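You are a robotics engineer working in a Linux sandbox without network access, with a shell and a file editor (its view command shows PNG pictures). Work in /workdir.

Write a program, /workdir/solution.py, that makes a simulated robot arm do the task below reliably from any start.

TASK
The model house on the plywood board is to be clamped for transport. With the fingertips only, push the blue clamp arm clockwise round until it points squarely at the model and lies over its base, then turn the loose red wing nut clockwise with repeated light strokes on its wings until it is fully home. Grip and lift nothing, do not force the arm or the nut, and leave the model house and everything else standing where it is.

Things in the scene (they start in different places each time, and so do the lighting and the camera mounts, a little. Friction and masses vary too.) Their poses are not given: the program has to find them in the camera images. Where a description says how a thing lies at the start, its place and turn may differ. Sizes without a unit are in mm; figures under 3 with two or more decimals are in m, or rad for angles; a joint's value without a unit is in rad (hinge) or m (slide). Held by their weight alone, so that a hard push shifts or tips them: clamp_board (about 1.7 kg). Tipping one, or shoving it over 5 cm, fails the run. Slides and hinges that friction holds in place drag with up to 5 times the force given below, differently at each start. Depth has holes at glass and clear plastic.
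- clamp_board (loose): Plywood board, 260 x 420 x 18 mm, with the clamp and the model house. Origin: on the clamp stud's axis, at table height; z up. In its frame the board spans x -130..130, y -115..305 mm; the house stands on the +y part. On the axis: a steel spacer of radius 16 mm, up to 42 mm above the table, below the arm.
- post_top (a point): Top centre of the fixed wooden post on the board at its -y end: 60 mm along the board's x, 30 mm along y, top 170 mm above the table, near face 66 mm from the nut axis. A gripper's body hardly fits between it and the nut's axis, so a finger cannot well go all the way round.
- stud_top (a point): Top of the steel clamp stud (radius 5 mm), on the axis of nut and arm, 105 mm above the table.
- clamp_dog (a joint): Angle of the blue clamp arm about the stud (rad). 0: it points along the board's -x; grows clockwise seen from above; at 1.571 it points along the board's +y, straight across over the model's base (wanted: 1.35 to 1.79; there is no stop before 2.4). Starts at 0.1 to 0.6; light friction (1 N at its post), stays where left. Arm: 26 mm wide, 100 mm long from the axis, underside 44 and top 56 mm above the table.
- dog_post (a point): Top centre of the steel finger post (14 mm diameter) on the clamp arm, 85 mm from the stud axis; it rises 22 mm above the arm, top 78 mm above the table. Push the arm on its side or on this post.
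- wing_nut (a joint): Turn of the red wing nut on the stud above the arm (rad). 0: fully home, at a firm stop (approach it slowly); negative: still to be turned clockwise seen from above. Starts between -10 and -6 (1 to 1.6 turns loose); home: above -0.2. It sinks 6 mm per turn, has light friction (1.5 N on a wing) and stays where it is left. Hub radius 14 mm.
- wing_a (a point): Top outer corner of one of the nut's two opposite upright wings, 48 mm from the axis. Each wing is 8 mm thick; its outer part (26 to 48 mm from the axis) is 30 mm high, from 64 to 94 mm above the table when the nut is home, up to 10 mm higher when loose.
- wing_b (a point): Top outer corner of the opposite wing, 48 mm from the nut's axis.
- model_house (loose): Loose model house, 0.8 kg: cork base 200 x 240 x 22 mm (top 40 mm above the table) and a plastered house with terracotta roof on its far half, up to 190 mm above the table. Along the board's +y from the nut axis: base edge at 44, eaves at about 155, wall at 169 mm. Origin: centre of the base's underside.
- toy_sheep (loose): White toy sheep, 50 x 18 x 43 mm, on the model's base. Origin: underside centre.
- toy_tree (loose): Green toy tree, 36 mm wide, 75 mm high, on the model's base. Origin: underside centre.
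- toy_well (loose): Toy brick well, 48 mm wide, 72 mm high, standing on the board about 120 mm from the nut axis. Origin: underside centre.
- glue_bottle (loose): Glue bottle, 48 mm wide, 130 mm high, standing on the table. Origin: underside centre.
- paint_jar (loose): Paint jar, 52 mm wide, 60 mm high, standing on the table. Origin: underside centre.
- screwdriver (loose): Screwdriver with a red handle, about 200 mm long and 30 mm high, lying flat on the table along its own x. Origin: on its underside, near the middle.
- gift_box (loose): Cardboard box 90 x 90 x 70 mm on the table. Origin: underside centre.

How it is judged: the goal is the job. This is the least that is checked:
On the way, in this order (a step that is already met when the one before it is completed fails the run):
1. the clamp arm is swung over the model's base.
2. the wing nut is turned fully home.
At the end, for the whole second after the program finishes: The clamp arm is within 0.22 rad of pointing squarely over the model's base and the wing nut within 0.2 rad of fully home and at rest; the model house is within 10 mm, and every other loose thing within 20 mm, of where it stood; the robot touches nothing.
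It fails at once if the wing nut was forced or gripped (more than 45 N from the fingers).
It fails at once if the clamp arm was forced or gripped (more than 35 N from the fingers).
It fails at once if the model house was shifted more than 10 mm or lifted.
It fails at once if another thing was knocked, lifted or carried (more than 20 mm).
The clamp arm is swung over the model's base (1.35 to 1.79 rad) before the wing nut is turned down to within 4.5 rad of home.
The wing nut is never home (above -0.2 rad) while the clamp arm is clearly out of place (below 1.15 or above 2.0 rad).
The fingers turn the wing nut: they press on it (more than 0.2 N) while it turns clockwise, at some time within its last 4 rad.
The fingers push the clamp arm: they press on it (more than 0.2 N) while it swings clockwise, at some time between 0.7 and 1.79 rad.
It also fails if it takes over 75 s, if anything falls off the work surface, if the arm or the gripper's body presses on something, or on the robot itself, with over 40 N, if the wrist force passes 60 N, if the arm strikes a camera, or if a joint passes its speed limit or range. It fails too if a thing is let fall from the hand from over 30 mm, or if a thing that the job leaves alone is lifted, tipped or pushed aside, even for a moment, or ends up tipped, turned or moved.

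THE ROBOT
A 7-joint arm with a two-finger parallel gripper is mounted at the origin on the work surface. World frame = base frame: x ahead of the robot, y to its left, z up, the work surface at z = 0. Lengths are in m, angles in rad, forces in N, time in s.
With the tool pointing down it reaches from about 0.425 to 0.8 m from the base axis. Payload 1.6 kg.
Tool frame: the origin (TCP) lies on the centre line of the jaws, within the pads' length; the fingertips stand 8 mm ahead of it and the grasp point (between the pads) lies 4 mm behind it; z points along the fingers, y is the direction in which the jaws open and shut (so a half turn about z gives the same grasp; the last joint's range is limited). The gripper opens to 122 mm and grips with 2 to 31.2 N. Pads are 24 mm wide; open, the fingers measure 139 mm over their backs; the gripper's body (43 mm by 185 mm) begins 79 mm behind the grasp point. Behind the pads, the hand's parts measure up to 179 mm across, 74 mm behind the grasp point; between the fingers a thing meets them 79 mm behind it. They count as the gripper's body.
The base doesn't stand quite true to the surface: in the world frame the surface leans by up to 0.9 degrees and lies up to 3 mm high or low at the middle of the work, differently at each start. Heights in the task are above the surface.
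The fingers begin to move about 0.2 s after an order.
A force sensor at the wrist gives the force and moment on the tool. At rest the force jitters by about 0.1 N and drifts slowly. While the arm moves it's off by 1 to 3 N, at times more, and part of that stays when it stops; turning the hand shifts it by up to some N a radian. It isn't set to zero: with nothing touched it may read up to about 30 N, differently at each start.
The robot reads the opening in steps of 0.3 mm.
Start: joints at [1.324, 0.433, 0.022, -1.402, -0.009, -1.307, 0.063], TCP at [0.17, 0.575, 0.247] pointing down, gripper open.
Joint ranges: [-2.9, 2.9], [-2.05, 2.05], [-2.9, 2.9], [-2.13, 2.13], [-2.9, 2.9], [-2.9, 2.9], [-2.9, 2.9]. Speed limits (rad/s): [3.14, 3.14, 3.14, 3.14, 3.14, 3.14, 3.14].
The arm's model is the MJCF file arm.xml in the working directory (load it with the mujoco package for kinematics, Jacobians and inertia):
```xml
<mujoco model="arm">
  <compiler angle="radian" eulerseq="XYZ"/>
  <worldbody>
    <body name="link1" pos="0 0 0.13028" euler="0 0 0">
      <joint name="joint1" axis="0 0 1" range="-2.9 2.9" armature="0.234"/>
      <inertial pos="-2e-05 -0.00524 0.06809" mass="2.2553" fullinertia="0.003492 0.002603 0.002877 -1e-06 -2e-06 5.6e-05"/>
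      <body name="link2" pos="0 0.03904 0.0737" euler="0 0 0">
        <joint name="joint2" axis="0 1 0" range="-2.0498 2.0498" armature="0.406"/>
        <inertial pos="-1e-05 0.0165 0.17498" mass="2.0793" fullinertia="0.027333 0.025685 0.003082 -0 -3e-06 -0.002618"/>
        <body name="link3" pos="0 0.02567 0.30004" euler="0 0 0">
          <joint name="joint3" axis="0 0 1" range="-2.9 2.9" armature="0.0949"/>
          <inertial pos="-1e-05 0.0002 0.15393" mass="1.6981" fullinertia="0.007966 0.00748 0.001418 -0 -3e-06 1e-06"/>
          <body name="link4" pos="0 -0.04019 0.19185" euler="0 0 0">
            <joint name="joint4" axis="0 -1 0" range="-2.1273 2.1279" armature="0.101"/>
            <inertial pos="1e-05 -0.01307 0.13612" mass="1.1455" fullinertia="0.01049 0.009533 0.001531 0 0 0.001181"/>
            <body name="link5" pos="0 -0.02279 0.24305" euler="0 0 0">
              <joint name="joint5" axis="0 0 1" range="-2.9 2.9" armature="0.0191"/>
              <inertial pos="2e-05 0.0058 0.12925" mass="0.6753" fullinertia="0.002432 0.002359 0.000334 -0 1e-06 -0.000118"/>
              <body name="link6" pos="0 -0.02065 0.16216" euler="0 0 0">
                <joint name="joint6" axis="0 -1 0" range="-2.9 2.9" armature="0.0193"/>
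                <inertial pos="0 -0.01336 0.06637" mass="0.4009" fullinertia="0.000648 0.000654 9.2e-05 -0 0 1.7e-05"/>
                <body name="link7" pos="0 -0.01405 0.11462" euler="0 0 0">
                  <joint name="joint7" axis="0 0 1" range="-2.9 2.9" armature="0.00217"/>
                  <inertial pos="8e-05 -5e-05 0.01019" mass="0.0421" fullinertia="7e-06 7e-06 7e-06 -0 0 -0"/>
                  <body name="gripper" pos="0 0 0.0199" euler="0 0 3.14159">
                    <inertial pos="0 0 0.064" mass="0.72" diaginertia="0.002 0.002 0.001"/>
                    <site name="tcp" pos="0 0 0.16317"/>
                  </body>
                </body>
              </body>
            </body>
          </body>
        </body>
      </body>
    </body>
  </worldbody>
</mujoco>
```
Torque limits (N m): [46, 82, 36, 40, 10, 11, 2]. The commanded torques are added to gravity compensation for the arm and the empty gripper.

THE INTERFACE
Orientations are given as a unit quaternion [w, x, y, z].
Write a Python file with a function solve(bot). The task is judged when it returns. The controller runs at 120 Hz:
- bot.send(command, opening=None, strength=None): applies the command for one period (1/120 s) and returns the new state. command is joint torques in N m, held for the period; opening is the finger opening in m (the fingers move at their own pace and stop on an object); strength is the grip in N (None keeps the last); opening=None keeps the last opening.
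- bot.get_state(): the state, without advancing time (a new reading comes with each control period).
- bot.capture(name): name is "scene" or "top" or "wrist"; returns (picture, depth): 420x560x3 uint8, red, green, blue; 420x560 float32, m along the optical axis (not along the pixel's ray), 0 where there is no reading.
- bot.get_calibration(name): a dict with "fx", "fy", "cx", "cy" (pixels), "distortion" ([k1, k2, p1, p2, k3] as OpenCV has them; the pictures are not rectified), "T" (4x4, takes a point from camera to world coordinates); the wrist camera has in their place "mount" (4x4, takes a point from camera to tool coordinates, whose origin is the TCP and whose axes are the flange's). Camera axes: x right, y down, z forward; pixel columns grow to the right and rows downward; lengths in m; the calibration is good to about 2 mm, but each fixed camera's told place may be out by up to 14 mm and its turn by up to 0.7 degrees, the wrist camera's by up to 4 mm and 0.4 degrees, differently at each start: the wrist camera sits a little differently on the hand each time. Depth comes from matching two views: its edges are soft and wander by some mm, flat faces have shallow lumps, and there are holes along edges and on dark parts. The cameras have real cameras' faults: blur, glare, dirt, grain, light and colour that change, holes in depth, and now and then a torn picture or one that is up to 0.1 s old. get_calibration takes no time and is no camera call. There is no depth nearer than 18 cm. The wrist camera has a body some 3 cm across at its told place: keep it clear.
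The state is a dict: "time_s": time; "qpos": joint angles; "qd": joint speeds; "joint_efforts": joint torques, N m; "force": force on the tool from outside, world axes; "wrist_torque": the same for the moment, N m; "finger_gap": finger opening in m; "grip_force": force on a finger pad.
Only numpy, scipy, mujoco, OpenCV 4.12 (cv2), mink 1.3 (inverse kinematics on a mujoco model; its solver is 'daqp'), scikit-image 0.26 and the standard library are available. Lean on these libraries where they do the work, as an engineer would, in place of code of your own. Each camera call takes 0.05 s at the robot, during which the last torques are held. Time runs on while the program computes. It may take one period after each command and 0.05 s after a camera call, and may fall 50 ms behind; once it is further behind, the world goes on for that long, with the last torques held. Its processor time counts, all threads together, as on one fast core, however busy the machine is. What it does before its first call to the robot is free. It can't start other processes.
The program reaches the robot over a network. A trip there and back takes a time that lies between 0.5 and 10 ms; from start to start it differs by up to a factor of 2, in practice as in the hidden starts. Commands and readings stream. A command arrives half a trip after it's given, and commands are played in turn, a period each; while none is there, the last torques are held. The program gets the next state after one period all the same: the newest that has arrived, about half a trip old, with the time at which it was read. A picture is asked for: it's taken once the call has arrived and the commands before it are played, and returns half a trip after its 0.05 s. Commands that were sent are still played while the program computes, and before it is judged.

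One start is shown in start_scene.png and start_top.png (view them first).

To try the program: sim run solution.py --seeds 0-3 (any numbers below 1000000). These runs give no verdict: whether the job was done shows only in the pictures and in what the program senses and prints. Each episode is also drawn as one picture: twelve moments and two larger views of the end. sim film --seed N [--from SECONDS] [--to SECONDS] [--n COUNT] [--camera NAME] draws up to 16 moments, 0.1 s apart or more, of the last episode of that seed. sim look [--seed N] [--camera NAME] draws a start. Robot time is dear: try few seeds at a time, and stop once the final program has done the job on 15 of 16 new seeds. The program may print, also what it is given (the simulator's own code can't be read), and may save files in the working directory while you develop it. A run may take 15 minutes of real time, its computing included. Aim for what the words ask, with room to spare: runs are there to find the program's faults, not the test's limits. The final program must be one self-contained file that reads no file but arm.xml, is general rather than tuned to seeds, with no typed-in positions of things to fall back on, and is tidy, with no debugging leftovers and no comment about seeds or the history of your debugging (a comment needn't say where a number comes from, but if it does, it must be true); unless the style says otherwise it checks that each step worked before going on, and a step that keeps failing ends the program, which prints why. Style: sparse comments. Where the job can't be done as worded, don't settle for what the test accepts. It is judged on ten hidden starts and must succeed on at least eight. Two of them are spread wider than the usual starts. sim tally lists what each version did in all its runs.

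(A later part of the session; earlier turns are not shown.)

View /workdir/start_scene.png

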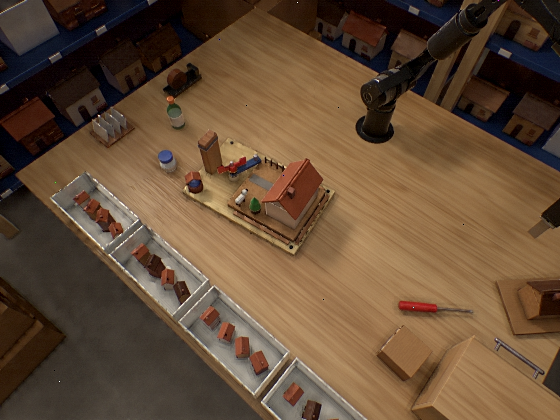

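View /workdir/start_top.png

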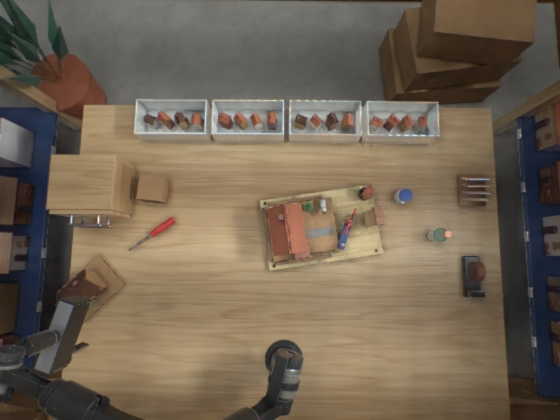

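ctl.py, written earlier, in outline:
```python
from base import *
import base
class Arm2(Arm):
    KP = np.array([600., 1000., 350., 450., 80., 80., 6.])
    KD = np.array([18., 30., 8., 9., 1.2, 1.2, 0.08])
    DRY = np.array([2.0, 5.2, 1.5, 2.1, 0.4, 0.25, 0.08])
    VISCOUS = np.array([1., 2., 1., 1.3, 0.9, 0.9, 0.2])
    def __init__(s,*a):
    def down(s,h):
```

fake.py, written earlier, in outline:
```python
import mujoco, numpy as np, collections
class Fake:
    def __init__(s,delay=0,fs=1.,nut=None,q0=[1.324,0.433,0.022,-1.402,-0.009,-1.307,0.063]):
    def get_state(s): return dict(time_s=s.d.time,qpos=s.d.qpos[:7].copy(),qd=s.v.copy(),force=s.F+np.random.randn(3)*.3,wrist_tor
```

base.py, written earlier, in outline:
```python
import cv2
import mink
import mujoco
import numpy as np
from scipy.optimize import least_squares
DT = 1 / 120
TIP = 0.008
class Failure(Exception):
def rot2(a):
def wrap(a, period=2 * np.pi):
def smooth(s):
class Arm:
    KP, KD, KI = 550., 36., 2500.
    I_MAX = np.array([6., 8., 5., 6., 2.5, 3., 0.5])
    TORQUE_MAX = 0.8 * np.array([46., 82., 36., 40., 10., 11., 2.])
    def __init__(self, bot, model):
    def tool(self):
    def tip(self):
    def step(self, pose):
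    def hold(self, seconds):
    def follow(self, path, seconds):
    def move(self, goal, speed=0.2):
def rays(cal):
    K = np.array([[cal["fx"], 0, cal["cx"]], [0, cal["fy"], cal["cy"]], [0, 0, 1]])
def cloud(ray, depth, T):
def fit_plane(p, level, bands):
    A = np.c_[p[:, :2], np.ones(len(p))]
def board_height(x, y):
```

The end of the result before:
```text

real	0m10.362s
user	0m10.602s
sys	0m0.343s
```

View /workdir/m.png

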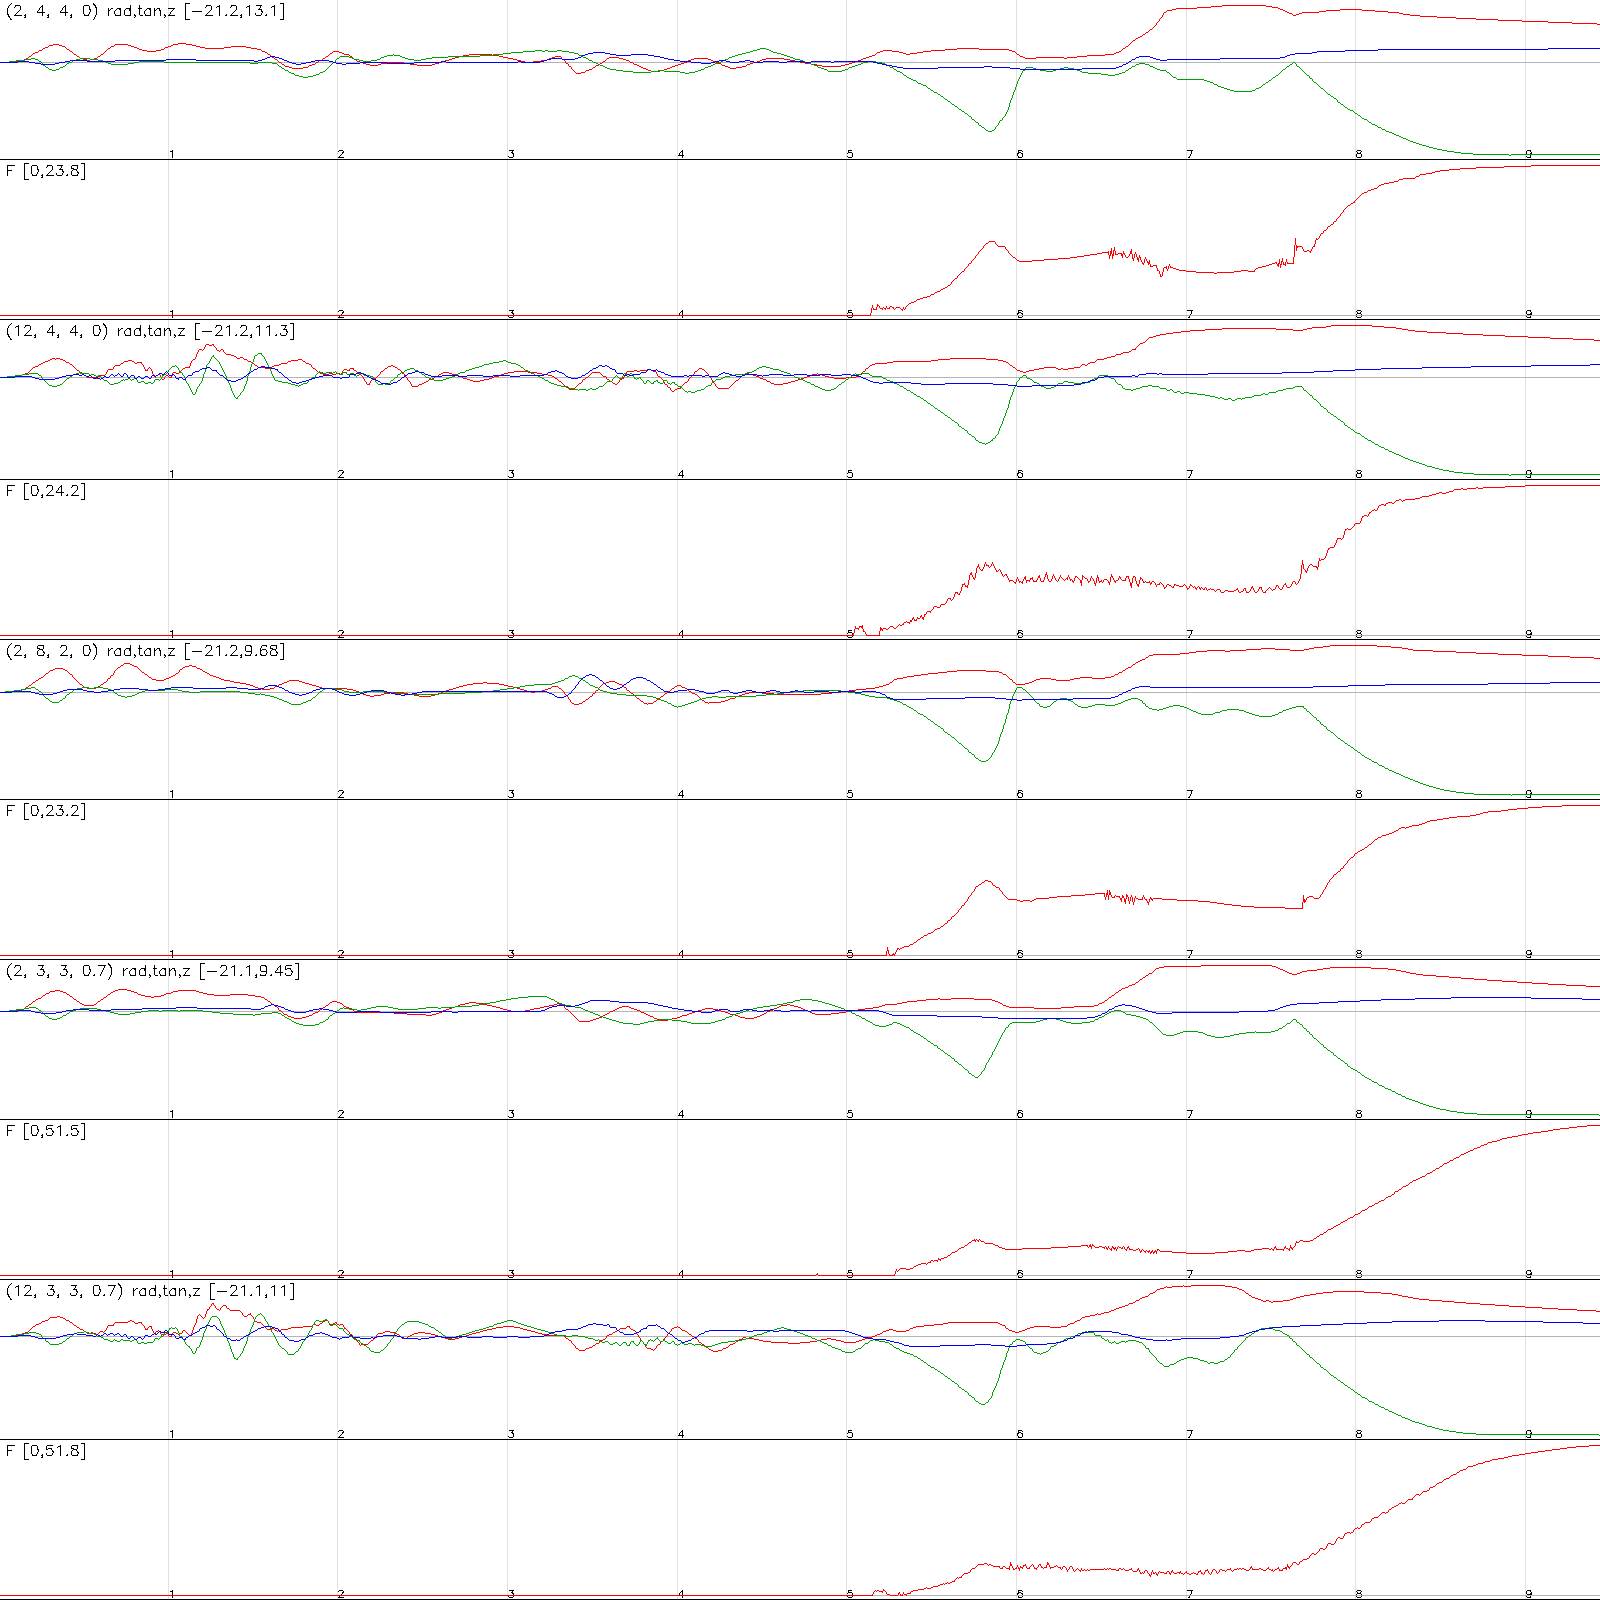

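```bash
cd /workdir; cat > scan.py <<'E'
from ctl import *
from fake import Fake
from multiprocessing import Pool
import itertools
def run(c):
    RI,RB,FF,kp=c; out=[]
    model=mujoco.MjModel.from_xml_path('arm.xml'); model.opt.gravity[:]=0
    for delay,fr,mu,cx,yaw in [(2,7,1,.55,0),(10,7,.5,.62,.6),(2,2,.5,.45,-.6),(10,2,1,.6,0)]:
        bot=Fake(delay,1,(cx,.1,.5-yaw,5,fr)); bot.m.geom_friction[:,0]=mu; bot.m.dof_damping[-1]=.003; a=Arm2(bot,model); a.RI=RI; a.RB=np.r_[[RB]*6,30]; a.FF=FF; a.KP=a.KP*kp
        at=lambda f,z:np.array([cx-.039*np.cos(f-yaw),.1+.039*np.sin(f-yaw),z,np.pi/2-f+yaw])
        a.move(at(-.2,.2),.25); a.hold(.5); n0=len(a.log); a.move(at(-.2,.082),.15); a.hold(.5); n=len(a.log)
        for i in range(480): t=i/120; a.step(at(-.2+.85*(t-.15*(1-np.exp(-t/.15))),.082))
        L=np.array(a.log); e=L[:,5:8]-L[:,1:4]; u=L[:,1:3]-[cx,.1]; u/=np.linalg.norm(u,axis=1)[:,None]
        r=1e3*(np.linalg.norm(L[n:,5:7]-[cx,.1],axis=1)-.039)
        out.append(f'air {1e3*np.linalg.norm(e[n-60:n],axis=1).max():.1f} r {r.min():5.1f} {r.max():4.1f}')
    return c,out
for c,o in Pool(4).map(run,[(RI,RB,FF,kp) for RI,RB in [(2,4),(4,4),(2,10),(5,10),(3,20)] for FF in (0,.7) for kp in (.7,1)]): print(c,' | '.join(o))
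E
time python scan.py
cat > t5.py <<'E'
import pickle,glob,numpy as np,cv2
from base import *
d=pickle.load(open(sorted(glob.glob('data/w_*'))[-1],'rb')); R=rays(d['cal']); xy,yaw=d['coarse']; o=[]
for T,im,dep in d['views']:
    P=cloud(R,dep,T@d['cal']['mount']); p=np.c_[(P[:,:2]-xy)@rot2(yaw),P[:,2]]
    ij=np.floor((p[:,:2]+[.15,.13])/.001).astype(int); k=np.all((ij>=0)&(ij<300),1); H=np.zeros((300,300)); np.maximum.at(H,(299-ij[k,1],ij[k,0]),p[k,2])
    h=cv2.applyColorMap(np.clip(H/.12*255,0,255).astype('u1'),cv2.COLORMAP_TURBO); h[H==0]=0; o.append(cv2.resize(h,None,fx=2,fy=2,interpolation=0))
    print(fit_plane(p,.018,(.008,.004,.003)),fit_plane(p,.04,(.008,.004,.003)),np.percentile(p[np.hypot(*p[:,:2].T)<.05,2],[90,95,99,100]))
o.append(o[0]*0); cv2.imwrite('m.png',np.vstack([np.hstack(o[:3]),np.hstack(o[3:])]))
E
python t5.py
```

View /workdir/m.png

```text
(2, 4, 0, 0.7) air 2.5 r  -1.0 17.4 | air 3.3 r -11.8 27.9 | air 2.2 r  -0.8  5.0 | air 2.9 r  -1.1  4.9
(2, 4, 0, 1) air 2.5 r  -1.4 16.3 | air 4.4 r -14.4 23.3 | air 2.3 r  -1.0  4.3 | air 3.6 r  -1.8  5.0
(2, 4, 0.7, 0.7) air 2.7 r  -0.8  8.9 | air 3.5 r  -0.3 15.6 | air 2.1 r  -1.1  3.1 | air 3.2 r  -1.1  3.0
(2, 4, 0.7, 1) air 2.7 r  -0.9  8.7 | air 2.7 r  -1.8 13.3 | air 2.2 r  -0.6  2.8 | air 3.3 r  -1.4  3.5
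(4, 4, 0, 0.7) air 3.3 r   0.5 30.4 | air 2.5 r  -1.7 13.5 | air 2.7 r   0.6  3.6 | air 3.2 r  -0.9  4.9
(4, 4, 0, 1) air 3.4 r  -0.7 13.3 | air 3.2 r  -1.2 14.2 | air 3.0 r   0.1  3.8 | air 1.9 r  -1.9  9.6
(4, 4, 0.7, 0.7) air 3.5 r  -0.9  9.7 | air 3.4 r  -0.0  7.6 | air 2.8 r  -1.2  3.6 | air 3.5 r  -1.3  3.7
(4, 4, 0.7, 1) air 3.2 r  -1.4  7.6 | air 3.4 r  -0.8  7.4 | air 2.7 r  -2.0  2.9 | air 2.1 r  -1.4  4.1
(2, 10, 0, 0.7) air 2.5 r  -1.6 16.5 | air 3.9 r -13.9 25.0 | air 3.2 r  -1.9  4.8 | air 3.0 r  -1.7  3.8
(2, 10, 0, 1) air 2.4 r  -2.0 13.0 | air 3.3 r -16.5 19.5 | air 3.2 r  -0.6  4.0 | air 3.8 r  -1.2  4.7
(2, 10, 0.7, 0.7) air 3.0 r  -1.5 11.9 | air 2.5 r  -1.4 11.1 | air 2.4 r  -1.5  4.3 | air 4.1 r  -2.0  3.4
(2, 10, 0.7, 1) air 2.9 r  -1.0  7.0 | air 2.5 r   0.2  6.6 | air 2.3 r  -0.2  3.6 | air 3.3 r  -1.6  3.6
(5, 10, 0, 0.7) air 5.2 r  -1.5 11.2 | air 2.5 r  -0.4 11.2 | air 3.5 r  -1.1  3.4 | air 1.9 r  -2.2  3.0
(5, 10, 0, 1) air 2.9 r  -1.5  6.6 | air 4.1 r  -0.8  6.7 | air 2.4 r  -2.6  4.2 | air 4.0 r  -1.5  2.7
(5, 10, 0.7, 0.7) air 2.5 r  -1.2  7.3 | air 4.4 r  -1.7 12.7 | air 3.7 r  -1.8  3.2 | air 2.2 r  -1.7  4.9
(5, 10, 0.7, 1) air 2.7 r  -0.9  5.2 | air 4.1 r  -3.5  6.6 | air 3.0 r  -1.1  2.3 | air 3.6 r  -2.7  5.1
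(3, 20, 0, 0.7) air 2.5 r  -1.8 25.0 | air 3.7 r -17.8 21.2 | air 2.1 r  -0.7  4.0 | air 2.5 r  -1.4  5.1
(3, 20, 0, 1) air 4.0 r  -1.6  8.0 | air 4.8 r  -4.8 13.1 | air 3.1 r  -3.3  3.4 | air 3.7 r  -1.9  2.8
(3, 20, 0.7, 0.7) air 2.7 r  -1.7  7.7 | air 3.1 r  -1.4  7.2 | air 2.6 r  -0.4  4.0 | air 2.0 r  -1.5  2.6
(3, 20, 0.7, 1) air 3.5 r  -1.4  6.2 | air 3.5 r  -2.8  5.2 | air 3.1 r  -1.3  2.4 | air 3.8 r  -1.9  2.6
[-0.01216165  0.00394653  0.01891533] [-0.01273532  0.00134685  0.04120315] [0.08750414 0.09589986 0.10454856 0.17937117]
[-0.01075125  0.00751871  0.01891736] [-0.01110471  0.00798352  0.04103766] [0.08745222 0.09297995 0.1039154  0.18312742]
[-0.0134727   0.0068033   0.01893108] [-0.01470149  0.00797744  0.04092837] [0.08955453 0.09775825 0.10464798 0.18560054]
[-0.01261584  0.00434454  0.01893494] [-0.01341129  0.0048096   0.04096709] [0.08892968 0.09756579 0.10440524 0.17169024]
[-0.01020763  0.00730814  0.01886682] [-0.0101019   0.01073722  0.04091595] [0.08933862 0.09790842 0.10490869 0.17398643]

real	0m41.401s
user	2m19.708s
sys	0m0.476s
```

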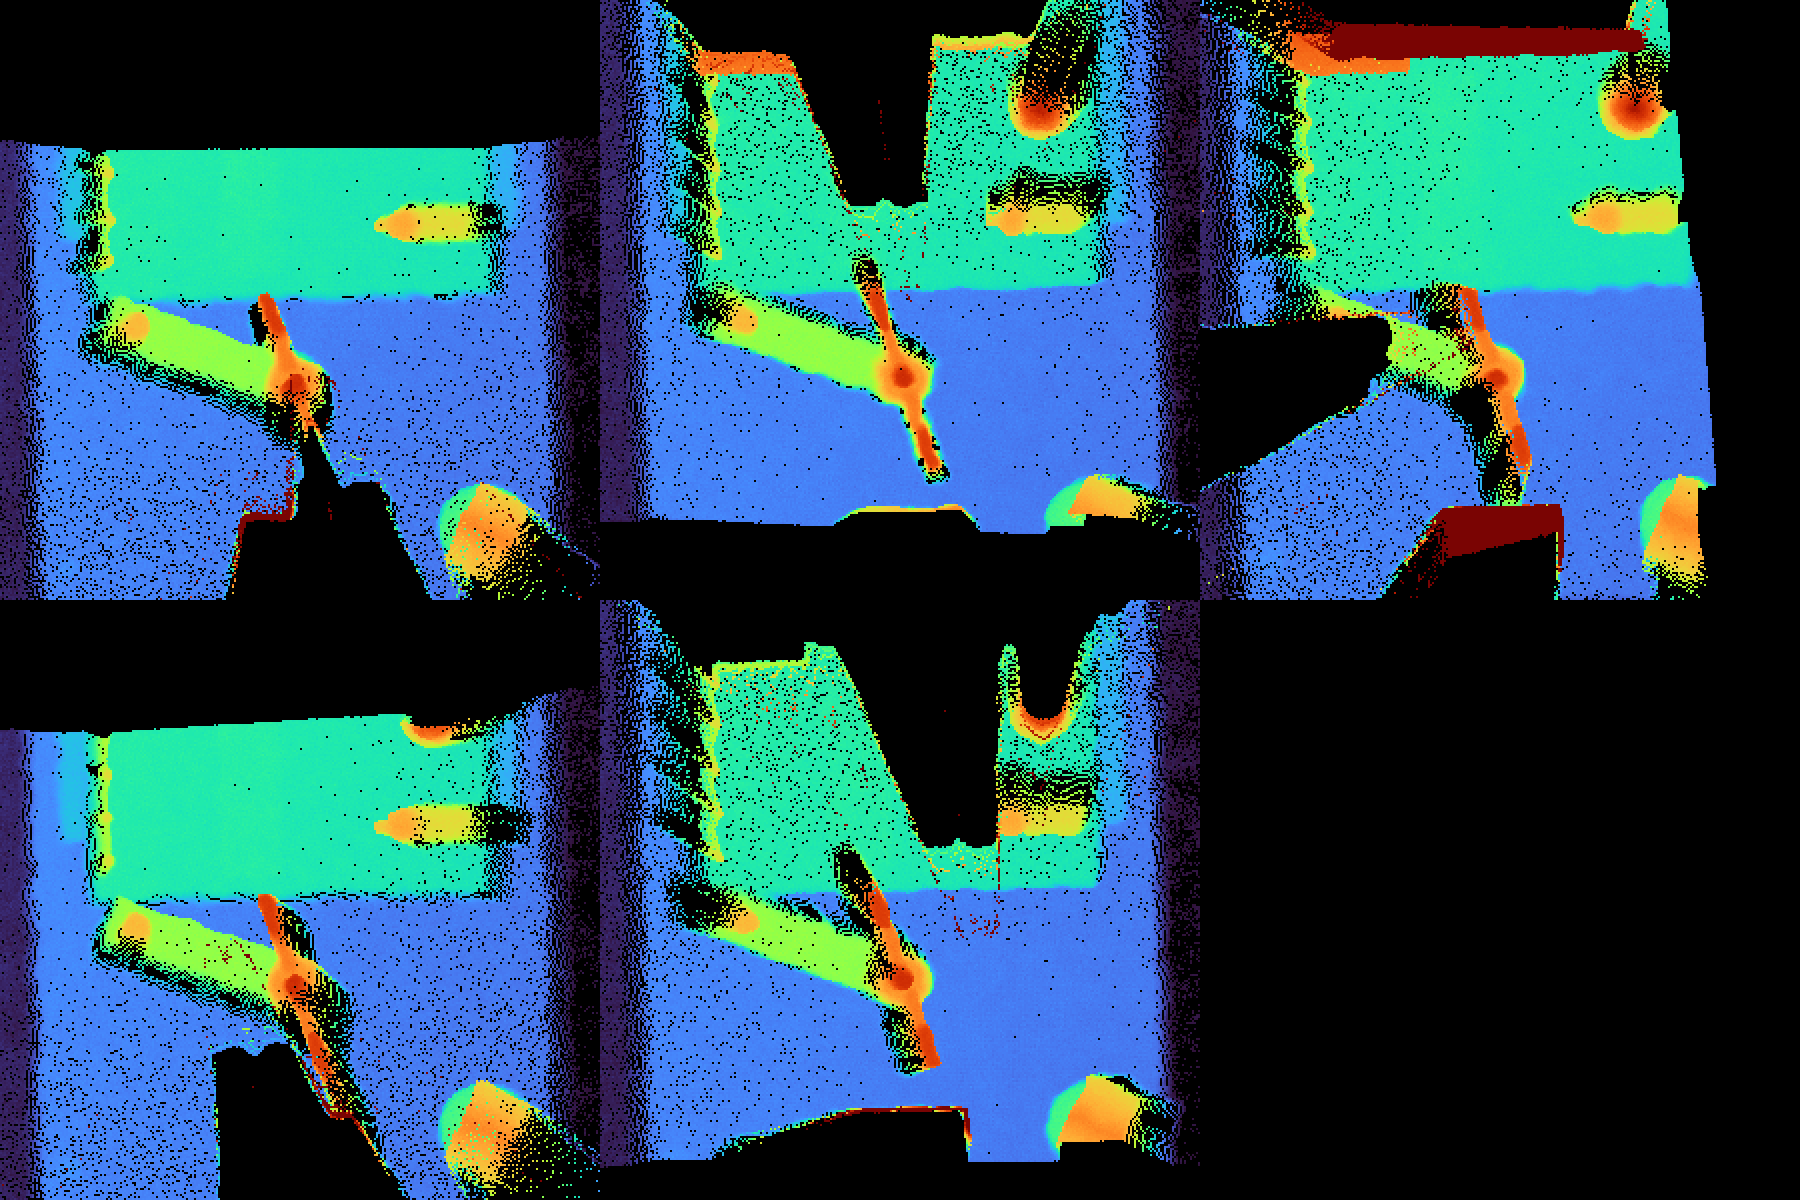

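```bash
cd /workdir; cat > solution.py <<'E'
"""Swing the clamp arm over the model's base, then stroke the wing nut home, with the closed fingertips.

Angles about the stud run clockwise from the board's -x, as the clamp arm's does.
"""
from collections import deque
from dataclasses import dataclass

import cv2
import mink
import mujoco
import numpy as np

DT = 1 / 120
TIP = 0.008

BOARD_TOP, STUD_TOP, WING_TOP_HOME = 0.018, 0.105, 0.094
SINK_PER_RAD = 0.006 / (2 * np.pi)
LOOK_Z, CLEAR_Z = 0.21, 0.128

DOG_GOAL, DOG_TOLERANCE = np.pi / 2, 0.1
DOG_RADIUS, DOG_Z = 0.085, 0.066
DOG_TOUCH, DOG_GAP = 0.0155, 0.010
DOG_FORCE_MAX = 11.0

NUT_RADIUS, NUT_OVERLAP = 0.040, 0.014
NUT_TOUCH, NUT_GAP = 0.48, 0.26
STROKE_FROM, STROKE_TO = 0.25, np.pi + 0.55
FAST, SLOW = 1.15, 0.45
NUT_FORCE_MAX, STOP_RISE = 14.0, 4.0

cv2.setNumThreads(1)


class Failure(Exception):
    pass


def rot2(a):
    return np.array([[np.cos(a), -np.sin(a)], [np.sin(a), np.cos(a)]])


def wrap(a, period=2 * np.pi):
    return (a + period / 2) % period - period / 2


def outward(angle):
    return np.array([-np.cos(angle), np.sin(angle)])


def onward(angle):
    return np.array([np.sin(angle), np.cos(angle)])


def bearing(p):
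    return np.arctan2(p[..., 1], -p[..., 0])


def pointing_down(heading):
    c, s = np.cos(heading), np.sin(heading)
    return mink.SO3.from_matrix(np.array([[c, s, 0], [s, -c, 0], [0, 0, -1.0]]))


class Robot:
    """Torque control of the downward hand. A pose is the fingertip's x, y, z and the heading of the tool's x."""

    KP = np.array([600, 1000, 350, 450, 80, 80, 6.0])
    KD = np.array([18, 30, 8, 9, 1.2, 1.2, 0.08])
    KI = 4 * KP
    INTEGRAL_MAX = np.array([6, 8, 5, 6, 2.5, 3, 0.5])
    TORQUE_MAX = 0.8 * np.array([46, 82, 36, 40, 10, 11, 2.0])
    DRY = np.array([2.0, 5.2, 1.5, 2.1, 0.4, 0.25, 0.08])
    VISCOUS = np.array([1, 2, 1, 1.3, 0.9, 0.9, 0.2])
    BLEND = np.array([8, 8, 8, 8, 8, 8, 30.0])

    def __init__(self, bot, model):
        self.bot, self.model = bot, model
        self.data = mujoco.MjData(model)
        self.ik = mink.Configuration(model)
        # The low orientation cost lets the hand lean a little where the elbow cannot fold further.
        self.frame = mink.FrameTask("tcp", "site", position_cost=1.0, orientation_cost=0.03, gain=0.5)
        self.posture = mink.PostureTask(model, cost=[0, 0, 3e-3, 0, 0, 0, 0], gain=0.01)
        self.posture.set_target(np.zeros(7))
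        self.limits = [mink.ConfigurationLimit(model, gain=0.1, min_distance_from_limits=0.05)]
        self.state = bot.get_state()
        self.ik.update(self.state["qpos"])
        self.motor = np.array(self.state["qpos"])
        self.qd_ref, self.integral = np.zeros(7), np.zeros(7)
        self.wrench = np.r_[self.state["force"], self.state["wrist_torque"]]
        self.zero = self.wrench.copy()
        self.pose = self.tip()
        self.lean = (mink.SO3.from_matrix(self.tool()[:3, :3]) @ pointing_down(self.pose[3]).inverse()).log()

    def tool(self):
        self.data.qpos[:] = self.state["qpos"]
        mujoco.mj_kinematics(self.model, self.data)
        T = np.eye(4)
        T[:3, :3], T[:3, 3] = self.data.site_xmat[0].reshape(3, 3), self.data.site_xpos[0]
        return T

    def tip(self):
        T = self.tool()
        return np.append(T[:3, 3] + TIP * T[:3, 2], np.arctan2(T[1, 0], T[0, 0]))

    def load(self):
        return self.wrench - self.zero

    def tare(self):
        readings = []
        for _ in range(18):
            self.step(self.pose)
            readings.append(self.wrench.copy())
        self.zero = np.mean(readings[6:], axis=0)

    def step(self, pose, pushing=False):
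        self.lean *= 0.98
        R = mink.SO3.exp(self.lean) @ pointing_down(pose[3])
        self.frame.set_target(mink.SE3.from_rotation_and_translation(R, pose[:3] - TIP * R.as_matrix()[:, 2]))
        qd = mink.solve_ik(self.ik, [self.frame, self.posture], DT, "daqp", damping=1e-9, limits=self.limits)
        self.ik.integrate_inplace(qd, DT)
        self.data.qpos[:], self.data.qvel[:] = self.ik.q, qd
        self.data.qacc[:] = np.clip((qd - self.qd_ref) / DT, -8, 8)
        mujoco.mj_inverse(self.model, self.data)
        # The gears have play, so the loop closes on the summed speeds, drawn slowly to the measured angles.
        self.motor += self.state["qd"] * DT
        self.motor += self.BLEND * DT * (self.state["qpos"] - self.motor)
        error = self.ik.q - qd * DT - self.motor
        self.integral = np.clip(self.integral + self.KI * error * DT, -self.INTEGRAL_MAX, self.INTEGRAL_MAX)
        torque = (self.data.qfrc_inverse + self.DRY * np.tanh(qd / 0.01) + self.VISCOUS * qd
                  + self.KP * error + self.KD * (qd - self.state["qd"]) + self.integral)
        if pushing:
            jacobian = np.zeros((3, 7))
            mujoco.mj_jacSite(self.model, self.data, jacobian, None, 0)
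            torque -= 0.6 * jacobian[:2].T @ self.load()[:2]
        self.qd_ref, self.pose = qd, np.array(pose)
        self.state = self.bot.send(np.clip(torque, -self.TORQUE_MAX, self.TORQUE_MAX), opening=0.0, strength=10.0)
        self.wrench += 0.15 * (np.r_[self.state["force"], self.state["wrist_torque"]] - self.wrench)

    def hold(self, seconds):
        for _ in range(round(seconds / DT)):
            self.step(self.pose)

    def follow(self, path, seconds, blocked=None, pushing=False):
        """Run along path(0..1). Returns False if blocked() cut it short."""
        for s in np.linspace(0, 1, round(seconds / DT) + 1)[1:]:
            self.step(path(s ** 3 * (10 - 15 * s + 6 * s * s)), pushing)
            if blocked and blocked():
                return False
        return True

    def move(self, goal, speed=0.2, blocked=None):
        start, delta = self.pose, goal - self.pose
        seconds = 0.3 + max(np.linalg.norm(delta[:3]) / speed, abs(delta[3]) / 1.35)
        return self.follow(lambda s: start + s * delta, seconds, blocked)

    def move_z(self, z, speed=0.2, blocked=None):
        return self.move(np.r_[self.pose[:2], z, self.pose[3]], speed, blocked)

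    def lower(self, z):
        """Go straight down. Returns False if the fingertips land on something."""
        self.tare()
        landed = not self.move_z(z, 0.08, lambda: self.load()[2] > 7.0)
        if not landed:
            self.tare()
        return not landed


@dataclass
class Board:
    """The board's frame: the stud's axis at table height, and the board's turn."""
    xy: np.ndarray
    yaw: float
    z: float = 0.0

    def local(self, p):
        return (p[..., :2] - self.xy) @ rot2(self.yaw)

    def pose(self, p, z, heading):
        """World pose of a board pose, with the heading kept within the last joint's range."""
        xy = self.xy + rot2(self.yaw) @ p
        facing = np.arctan2(self.xy[1], self.xy[0])
        turn = np.clip(wrap(self.yaw - facing, np.pi) + heading, -2.6, 2.6)
        return np.r_[xy, self.z + z, facing + turn]


@dataclass
class Sight:
    board: Board
    dog: float
    wing: float
    wing_top: float

    @property
    def turn_left(self):
        return (self.wing_top - WING_TOP_HOME) / SINK_PER_RAD


def pixel_rays(cal):
    K = np.array([[cal["fx"], 0, cal["cx"]], [0, cal["fy"], cal["cy"]], [0, 0, 1]])
    pixels = np.mgrid[:420, :560][::-1].reshape(2, -1).T.astype(np.float32)
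    xy = cv2.undistortPoints(pixels[:, None], K, np.asarray(cal["distortion"], float))[:, 0]
    return np.c_[xy, np.ones(len(xy), np.float32)]


def cloud(rays, depth, T):
    depth = depth.ravel()
    return (rays * depth[:, None])[depth > 0] @ T[:3, :3].T + T[:3, 3]


def fit_level(p, bands):
    """The plane z = a x + b y + c that most of the points lie on."""
    A = np.c_[p[:, :2], np.ones(len(p))]
    plane = np.array([0, 0, np.median(p[:, 2])])
    for band in bands:
        near = np.abs(p[:, 2] - A @ plane) < band
        plane = np.linalg.lstsq(A[near], p[near, 2], rcond=None)[0]
    return plane


def height_map(xy, z, low, cell, size):
    ij = np.floor((xy - low) / cell).astype(int)
    inside = np.all((ij >= 0) & (ij < size), axis=1)
    heights = np.full(size, -1, np.float32)
    np.maximum.at(heights, tuple(ij[inside].T), z[inside].astype(np.float32))
    return heights, (heights > -0.02).astype(np.float32)


def best_match(image, seen, template, angles, unseen_cost):
    """Least mean squared difference over shifts and angles: (cost, cell of the template's middle, angle)."""
    image = (image * seen).astype(np.float32)
    best = (np.inf, None, None)
    for angle in angles:
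        want, mask = (a.astype(np.float32) for a in template(angle))
        terms = [(image * image - unseen_cost * seen, mask), (image, -2 * want * mask), (seen, want * want * mask)]
        cost = sum(cv2.matchTemplate(a, b, cv2.TM_CCORR) for a, b in terms) / mask.sum() + unseen_cost
        i = np.unravel_index(cost.argmin(), cost.shape)
        if cost[i] < best[0]:
            best = cost[i], np.add(i, np.divide(mask.shape, 2)), angle
    return best


def find_board(points):
    """Rough board frame from a fixed camera, by its pattern of heights. None if nothing fits."""
    cell, low, middle = 0.006, np.array([0.0, -0.8]), np.array([0, 0.095])
    table = points[(np.abs(points[:, 0] - 0.5) < 0.3) & (np.abs(points[:, 1]) < 0.5)][::7]
    if len(table) < 500:
        return None
    plane = fit_level(table, (0.02, 0.01, 0.006))
    z = points[:, 2] - points[:, :2] @ plane[:2] - plane[2]
    heights, seen = height_map(points[z < 0.25, :2], z[z < 0.25], low, cell, (192, 266))
    grid = np.moveaxis(np.mgrid[-45:46, -45:46], 0, -1) * cell

    def flatten(h):
        return np.sqrt(np.clip(h, 0, 0.12) + 0.01)

    def template(yaw):
        x, y = np.moveaxis(grid @ rot2(yaw) + middle, -1, 0)
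        h = np.zeros(x.shape)
        for half_width, y0, y1, top in [(0.13, -0.115, 0.305, BOARD_TOP), (0.1, 0.044, 0.284, 0.04),
                                        (0.085, 0.155, 0.275, 0.16), (0.03, -0.096, -0.066, 0.17)]:
            h[(np.abs(x) < half_width) & (y > y0) & (y < y1)] = top
        return flatten(h), (np.abs(x) < 0.15) & (np.abs(y - middle[1]) < 0.23)

    cost, at, yaw = best_match(flatten(heights), seen, template, np.radians(np.arange(-180, 180, 5)), 0.004)
    return Board(low + at * cell - rot2(yaw) @ middle, yaw) if cost < 0.0035 else None


def edge_skew(edge):
    """The small turn that lines the edge points up best with the axes."""
    def sharpness(angle):
        columns = (np.histogram(c, bins=200, range=(-0.2, 0.2))[0] for c in (edge @ rot2(angle)).T)
        return sum(np.sum(np.convolve(c, [1, 2, 1]) ** 2) for c in columns)

    return max(np.arange(-0.15, 0.15, 0.005), key=sharpness)


def find_clamp(points, guess):
    """Board frame, arm and wings from a wrist camera cloud. None if they are not seen clearly."""
    p = np.c_[guess.local(points), points[:, 2] - guess.z]
    p = p[np.all(np.abs(p[:, :2]) < 0.19, axis=1)]
    plywood = p[(np.abs(p[:, 0]) < 0.11) & (np.abs(p[:, 1] + 0.03) < 0.06) & (np.abs(p[:, 2] - BOARD_TOP) < 0.014)]
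    if len(plywood) < 2000:
        return None
    plane = fit_level(plywood[::5], (0.006, 0.003, 0.002))
    xy, h = p[:, :2], p[:, 2] - p[:, :2] @ plane[:2] - plane[2] + BOARD_TOP

    cell, low = 0.0015, np.array([-0.105, -0.105])
    heights, seen = height_map(xy, h, low, cell, (140, 140))
    grid = np.moveaxis(np.mgrid[-37:38, -37:38], 0, -1) * cell
    radius = np.linalg.norm(grid, axis=-1)

    def template(angle):
        wings = (np.abs(grid @ onward(angle)) < 0.004) & (radius < 0.048)
        return wings | (radius < 0.013), (np.abs(grid @ onward(angle)) < 0.022) & (radius < 0.056)

    raised = np.clip((heights - 0.064) / 0.016, 0, 1)
    _, at, wing = best_match(raised, seen, template, np.radians(np.arange(0, 180, 5)), 0.06)
    centre = low + at * cell
    high = xy[h > STUD_TOP - 0.005]
    for _ in range(3):
        stud = high[np.linalg.norm(high - centre, axis=1) < 0.009]
        if len(stud) < 15:
            return None
        centre = stud.mean(axis=0)

    xy = xy - centre
    radius = np.linalg.norm(xy, axis=1)
    blade = (radius > 0.029) & (radius < 0.046) & (np.abs(xy @ onward(wing)) < 0.009) & (h > 0.085) & (h < 0.112)
    if blade.sum() < 60:
        return None
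    crest = blade & (h > np.percentile(h[blade], 85) - 0.002)
    wing += np.mean(wrap(bearing(xy[crest]) - wing, np.pi))

    flat = xy[(radius > 0.03) & (radius < 0.095) & (np.abs(h - 0.056) < 0.002)]
    angles = np.arange(-0.6, 2.5, 0.02)
    on_arm = [(np.abs(flat @ onward(a)) < 0.014) & (flat @ outward(a) > 0) for a in angles]
    arm = flat[max(on_arm, key=np.sum)]
    if len(arm) < 300:
        return None

    skew = edge_skew(xy[(np.abs(h - 0.009) < 0.004) | (np.abs(h - 0.029) < 0.004)])
    board = Board(guess.xy + rot2(guess.yaw) @ centre, guess.yaw + skew,
                  guess.z + centre @ plane[:2] + plane[2] - BOARD_TOP)
    return Sight(board, bearing(arm.mean(axis=0)) + skew, wing + skew, np.median(h[crest]))


class Job:
    def __init__(self, bot, model):
        self.bot = bot
        self.board = self.survey()
        cal = bot.get_calibration("wrist")
        self.rays, self.mount = pixel_rays(cal), np.array(cal["mount"], float)
        self.robot = Robot(bot, model)
        self.drag = None

    def survey(self):
        for name in ("top", "scene", "top", "scene"):
            cal = self.bot.get_calibration(name)
            board = find_board(cloud(pixel_rays(cal), self.bot.capture(name)[1], np.asarray(cal["T"])))
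            if board:
                return board
        raise Failure("the board is not to be seen")

    def look_pose(self, heading):
        """The hand's pose that puts the camera over the nut with the fingers out of the way."""
        pose = self.board.pose(np.zeros(2), LOOK_Z, heading)
        pose[:2] += rot2(pose[3]) @ [0.02 - self.mount[0, 3], self.mount[1, 3]]
        return pose

    def look(self, heading=0.0):
        for attempt in range(4):
            self.robot.move(self.look_pose(heading) + [0, 0, 0.015 * attempt, 0])
            self.robot.hold(0.25)
            depth = self.bot.capture("wrist")[1]
            sight = find_clamp(cloud(self.rays, depth, self.robot.tool() @ self.mount), self.board)
            if sight:
                self.board = sight.board
                return sight
        raise Failure("the wrist camera cannot make out the clamp")

    def approach(self):
        """Swing over to the board, and look from opposite sides to take out the camera mount's error."""
        robot = self.robot
        start, goal = robot.pose, self.look_pose(np.pi / 2)
        a, b = (np.r_[np.hypot(*p[:2]), np.arctan2(p[1], p[0]), p[2:]] for p in (start, goal))

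        def path(s):
            r, azimuth, z, heading = a + s * (b - a)
            return np.array([r * np.cos(azimuth), r * np.sin(azimuth), z + 0.09 * np.sin(np.pi * s), heading])

        robot.follow(path, 1.2 + max(abs(b[1] - a[1]), abs(b[3] - a[3]) / 1.5))
        first, first_axes = self.look(np.pi / 2), robot.tool()[:2, :2]
        second, second_axes = self.look(-np.pi / 2), robot.tool()[:2, :2]
        error = np.linalg.solve(first_axes - second_axes, first.board.xy - second.board.xy)
        if np.linalg.norm(error) > 0.012:
            raise Failure("the two views of the stud disagree")
        self.mount[:2, 3] -= error
        self.board.xy = second.board.xy - second_axes @ error
        return second

    def push_dog(self, angle):
        robot, board = self.robot, self.board
        side = np.sign(DOG_GOAL - angle)

        def behind(a, gap=0.0, z=DOG_Z):
            return board.pose(DOG_RADIUS * outward(a) - side * (DOG_TOUCH + gap) * onward(a), z, -a)

        start = angle - side * DOG_GAP / DOG_RADIUS
        robot.move(behind(start, z=CLEAR_Z))
        if robot.lower(board.z + DOG_Z):
            sweep = DOG_GOAL - start
            if robot.follow(lambda s: behind(start + s * sweep), 0.8 + 1.8 * abs(sweep),
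                            lambda: np.linalg.norm(robot.load()[:2]) > DOG_FORCE_MAX, pushing=True):
                robot.hold(0.2)
            reached = bearing(board.local(robot.tip())) + side * DOG_TOUCH / DOG_RADIUS
            robot.move(behind(reached, DOG_GAP), 0.08)
        robot.move_z(board.z + CLEAR_Z)

    def swing_dog(self, sight):
        for _ in range(3):
            self.push_dog(sight.dog)
            sight = self.look()
            if abs(sight.dog - DOG_GOAL) < DOG_TOLERANCE:
                return sight
        raise Failure(f"the clamp arm stays at {sight.dog:.2f} rad")

    def finger_angle(self):
        return wrap(bearing(self.board.local(self.robot.tip())) - np.pi / 2) + np.pi / 2

    def nut_resistance(self):
        """The nut's moment on the hand about the stud, as a force at the fingertips."""
        load, lever = self.robot.load(), self.robot.tip()[:2] - self.board.xy
        return (lever[0] * load[1] - lever[1] * load[0] + load[5]) / NUT_RADIUS

    def stroke(self, sight):
        """Push one wing round on the side away from the post. Returns True if the nut stopped the finger."""
        robot, board = self.robot, self.board
        wing = (sight.wing - STROKE_FROM) % np.pi + STROKE_FROM
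        z = max(sight.wing_top, WING_TOP_HOME) - NUT_OVERLAP

        def at(a, height=z):
            return board.pose(NUT_RADIUS * outward(a), height, np.pi / 2 - a)

        touch, end = wing - NUT_TOUCH, STROKE_TO - NUT_TOUCH
        angle, speed, stopped = touch - NUT_GAP, 0.0, False
        robot.move(at(angle, CLEAR_Z))
        if robot.lower(board.z + z):
            trace, forces = deque(maxlen=96), []
            limit = NUT_FORCE_MAX if self.drag is None else min(self.drag + STOP_RISE, NUT_FORCE_MAX)
            while angle < end and not stopped:
                careful = angle < touch + 0.1 or angle > touch + sight.turn_left - 1.5
                wanted = min(SLOW if careful else FAST, 0.1 + np.sqrt(4 * (end - angle)))
                speed += np.clip(wanted - speed, -3 * DT, 3 * DT)
                angle += speed * DT
                robot.step(at(angle), pushing=True)
                force = self.nut_resistance()
                if angle > touch + 0.3:
                    forces.append(force)
                stopped = force > limit
            if self.drag is None and len(forces) > 60:
                self.drag = np.median(forces)
            back = min(angle, self.finger_angle()) - NUT_GAP
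            robot.follow(lambda s: at(angle + s * (back - angle)), 0.4, pushing=True)
        robot.move_z(board.z + CLEAR_Z)
        return stopped

    def turn_nut(self, sight):
        for _ in range(7):
            stopped = self.stroke(sight)
            sight = self.look()
            if stopped and sight.turn_left < 1.5:
                return sight
        raise Failure("the wing nut does not come home")

    def run(self):
        self.turn_nut(self.swing_dog(self.approach()))


def solve(bot):
    model = mujoco.MjModel.from_xml_path("arm.xml")
    model.opt.gravity[:] = 0
    try:
        Job(bot, model).run()
    except Failure as reason:
        print("Stopped:", reason)
E
cat > devtail.py <<'E'

import pickle as _p, time as _t
_D={'log':[],'views':[],'nut':[]}
_step=Robot.step
def _s(self,pose,pushing=False):
    _step(self,pose,pushing); s=self.state
    _D['log'].append(np.r_[s['time_s'],self.pose,self.tip(),s['force'],s['wrist_torque'],self.load(),pushing,s['qpos'],s['qd']])
Robot.step=_s
_fc=find_clamp
def find_clamp(points,guess):
    r=_fc(points,guess); _D['views'].append((points.astype('f4'),(guess.xy.copy(),guess.yaw,guess.z)))
    t=_D['log'][-1][0]
    print(f'{t:5.1f} look', r and f'xy {(1e3*r.board.xy).round(1)} yaw {r.board.yaw:.3f} z {1e3*r.board.z:.1f} dog {r.dog:.3f} wing {r.wing%np.pi:.3f} left {r.turn_left:.2f}')
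    return r
_nr=Job.nut_resistance
def _n(self):
    f=_nr(self); _D['nut'].append([self.robot.state['time_s'],f,self.finger_angle(),wrap(bearing(self.board.local(self.robot.pose))-np.pi/2)+np.pi/2,np.linalg.norm(self.board.local(self.robot.tip()))]); return f
Job.nut_resistance=_n
_st=Job.stroke
def _k(self,*a):
    n=len(_D['nut']); r=_st(self,*a); N=np.array(_D['nut'][n:])
    print('      stroke',r,'drag',self.drag and round(self.drag,1), len(N) and f'max {N[:,1].max():.1f} end {N[-1,2]+NUT_TOUCH:.2f} r {1e3*N[:,4].min():.0f}..{1e3*N[:,4].max():.0f}'); return r
Job.stroke=_k
_solve=solve
def solve(bot):
    try: _solve(bot)
    finally:
        fn=f'data/r_{_t.time_ns()}.pkl'; print(fn); _p.dump(_D,open(fn,'wb'))
E
cat > t6.py <<'E'
import pickle,glob,time
from solution import *
d=pickle.load(open(sorted(glob.glob('data/w_*'))[-1],'rb')); R=pixel_rays(d['cal']); xy,yaw=d['coarse']
for T,im,dep in d['views']:
    t=time.time(); print(find_clamp(cloud(R,dep,T@d['cal']['mount']),Board(xy,yaw)),time.time()-t)
for f in sorted(glob.glob('data/g_*')):
    d=pickle.load(open(f,'rb')); c=d['cal_top']; print(find_board(cloud(pixel_rays(c),d['top'][1][1],c['T'])))
# reach and tracking in the offline model
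from fake import Fake
model=mujoco.MjModel.from_xml_path('arm.xml'); model.opt.gravity[:]=0
for xy,yaw in [((.52,.13),.5),((.42,-.15),-.35),((.68,.2),-.8),((.5,-.3),.6)]:
    bot=Fake(5); j=Job.__new__(Job); j.board=Board(np.array(xy),yaw); j.mount=d['cal_wrist']['mount']; j.robot=r=Robot(bot,model); j.drag=None
    L=[]; st=r.step
    def s(p,pushing=False): st(p,pushing); L.append(np.r_[r.state['qpos'],r.state['qd'],r.tip()[:3]-p[:3],r.tool()[2,2]])
    r.step=s
    def look(h=0.): r.move(j.look_pose(h)); r.hold(.4); return Sight(j.board,1.57,.55,.1)
    j.look=look; j.approach(); j.push_dog(.1); look(); t=bot.d.time; j.stroke(Sight(j.board,0,.26,.1)); look()
    L=np.array(L); print(round(t,1),round(bot.d.time,1),abs(L[:,:7]).max(0).round(2),abs(L[:,7:14]).max(0).round(2),abs(L[-1500:,14:17]).max(0).round(4),np.arccos(-L[:,17]).max().round(2))
E
python t6.py
```

```text
Sight(board=Board(xy=array([0.52905733, 0.11664449]), yaw=np.float64(0.5435987755982989), z=np.float64(0.0008903341884926343)), dog=np.float64(0.37606029582907496), wing=np.float64(1.2755096132178254), wing_top=np.float64(0.10108882669248155)) 0.2429184913635254
Sight(board=Board(xy=array([0.53153146, 0.12112521]), yaw=np.float64(0.5435987755982989), z=np.float64(0.0007732545970205104)), dog=np.float64(0.34699438322746423), wing=np.float64(1.262412297109116), wing_top=np.float64(0.10090818237224819)) 0.235123872756958
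Sight(board=Board(xy=array([0.5288586 , 0.11986933]), yaw=np.float64(0.553598775598299), z=np.float64(0.0008394029042844003)), dog=np.float64(0.41159864942894075), wing=np.float64(1.2713030778774068), wing_top=np.float64(0.1007418112158887)) 0.24390435218811035
Sight(board=Board(xy=array([0.52872201, 0.11611245]), yaw=np.float64(0.548598775598299), z=np.float64(0.000882345922620785)), dog=np.float64(0.3915326143684966), wing=np.float64(1.2635794858077785), wing_top=np.float64(0.10099503559601554)) 0.24053573608398438
Sight(board=Board(xy=array([0.53227894, 0.12004522]), yaw=np.float64(0.548598775598299), z=np.float64(0.0006913620811328132)), dog=np.float64(0.3706714280774601), wing=np.float64(1.2524300974235285), wing_top=np.float64(0.10099487294173663)) 0.2654762268066406
Board(xy=array([0.5185    , 0.13472759]), yaw=np.float64(0.5235987755982988), z=0.0)
Board(xy=array([ 0.59758781, -0.18076295]), yaw=np.float64(0.2617993877991494), z=0.0)
Board(xy=array([ 0.44051024, -0.17881944]), yaw=np.float64(-0.6108652381980153), z=0.0)
Board(xy=array([0.5707202, 0.0743615]), yaw=np.float64(-0.08726646259971647), z=0.0)
Board(xy=array([ 0.44622578, -0.18006482]), yaw=np.float64(-0.8726646259971648), z=0.0)
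15.7 25.1 [1.33 0.52 0.02 2.03 0.01 1.47 2.3 ] [0.89 0.34 0.11 0.39 0.16 0.49 2.45] [0.0056 0.011  0.0032] 0.01
16.2 25.8 [1.33 0.71 1.16 2.08 0.84 1.43 2.08] [1.48 0.78 1.7  0.43 1.15 0.58 2.46] [0.0064 0.0121 0.0047] 0.01
15.5 25.1 [1.33 0.93 0.02 1.44 0.01 1.53 2.73] [0.88 0.36 0.11 0.64 0.15 0.48 2.35] [0.0068 0.0143 0.0054] 0.02
16.3 25.4 [1.33 0.57 0.02 1.91 0.01 1.5  2.62] [1.14 0.25 0.08 0.43 0.09 0.45 2.26] [0.0077 0.0079 0.0026] 0.01
```

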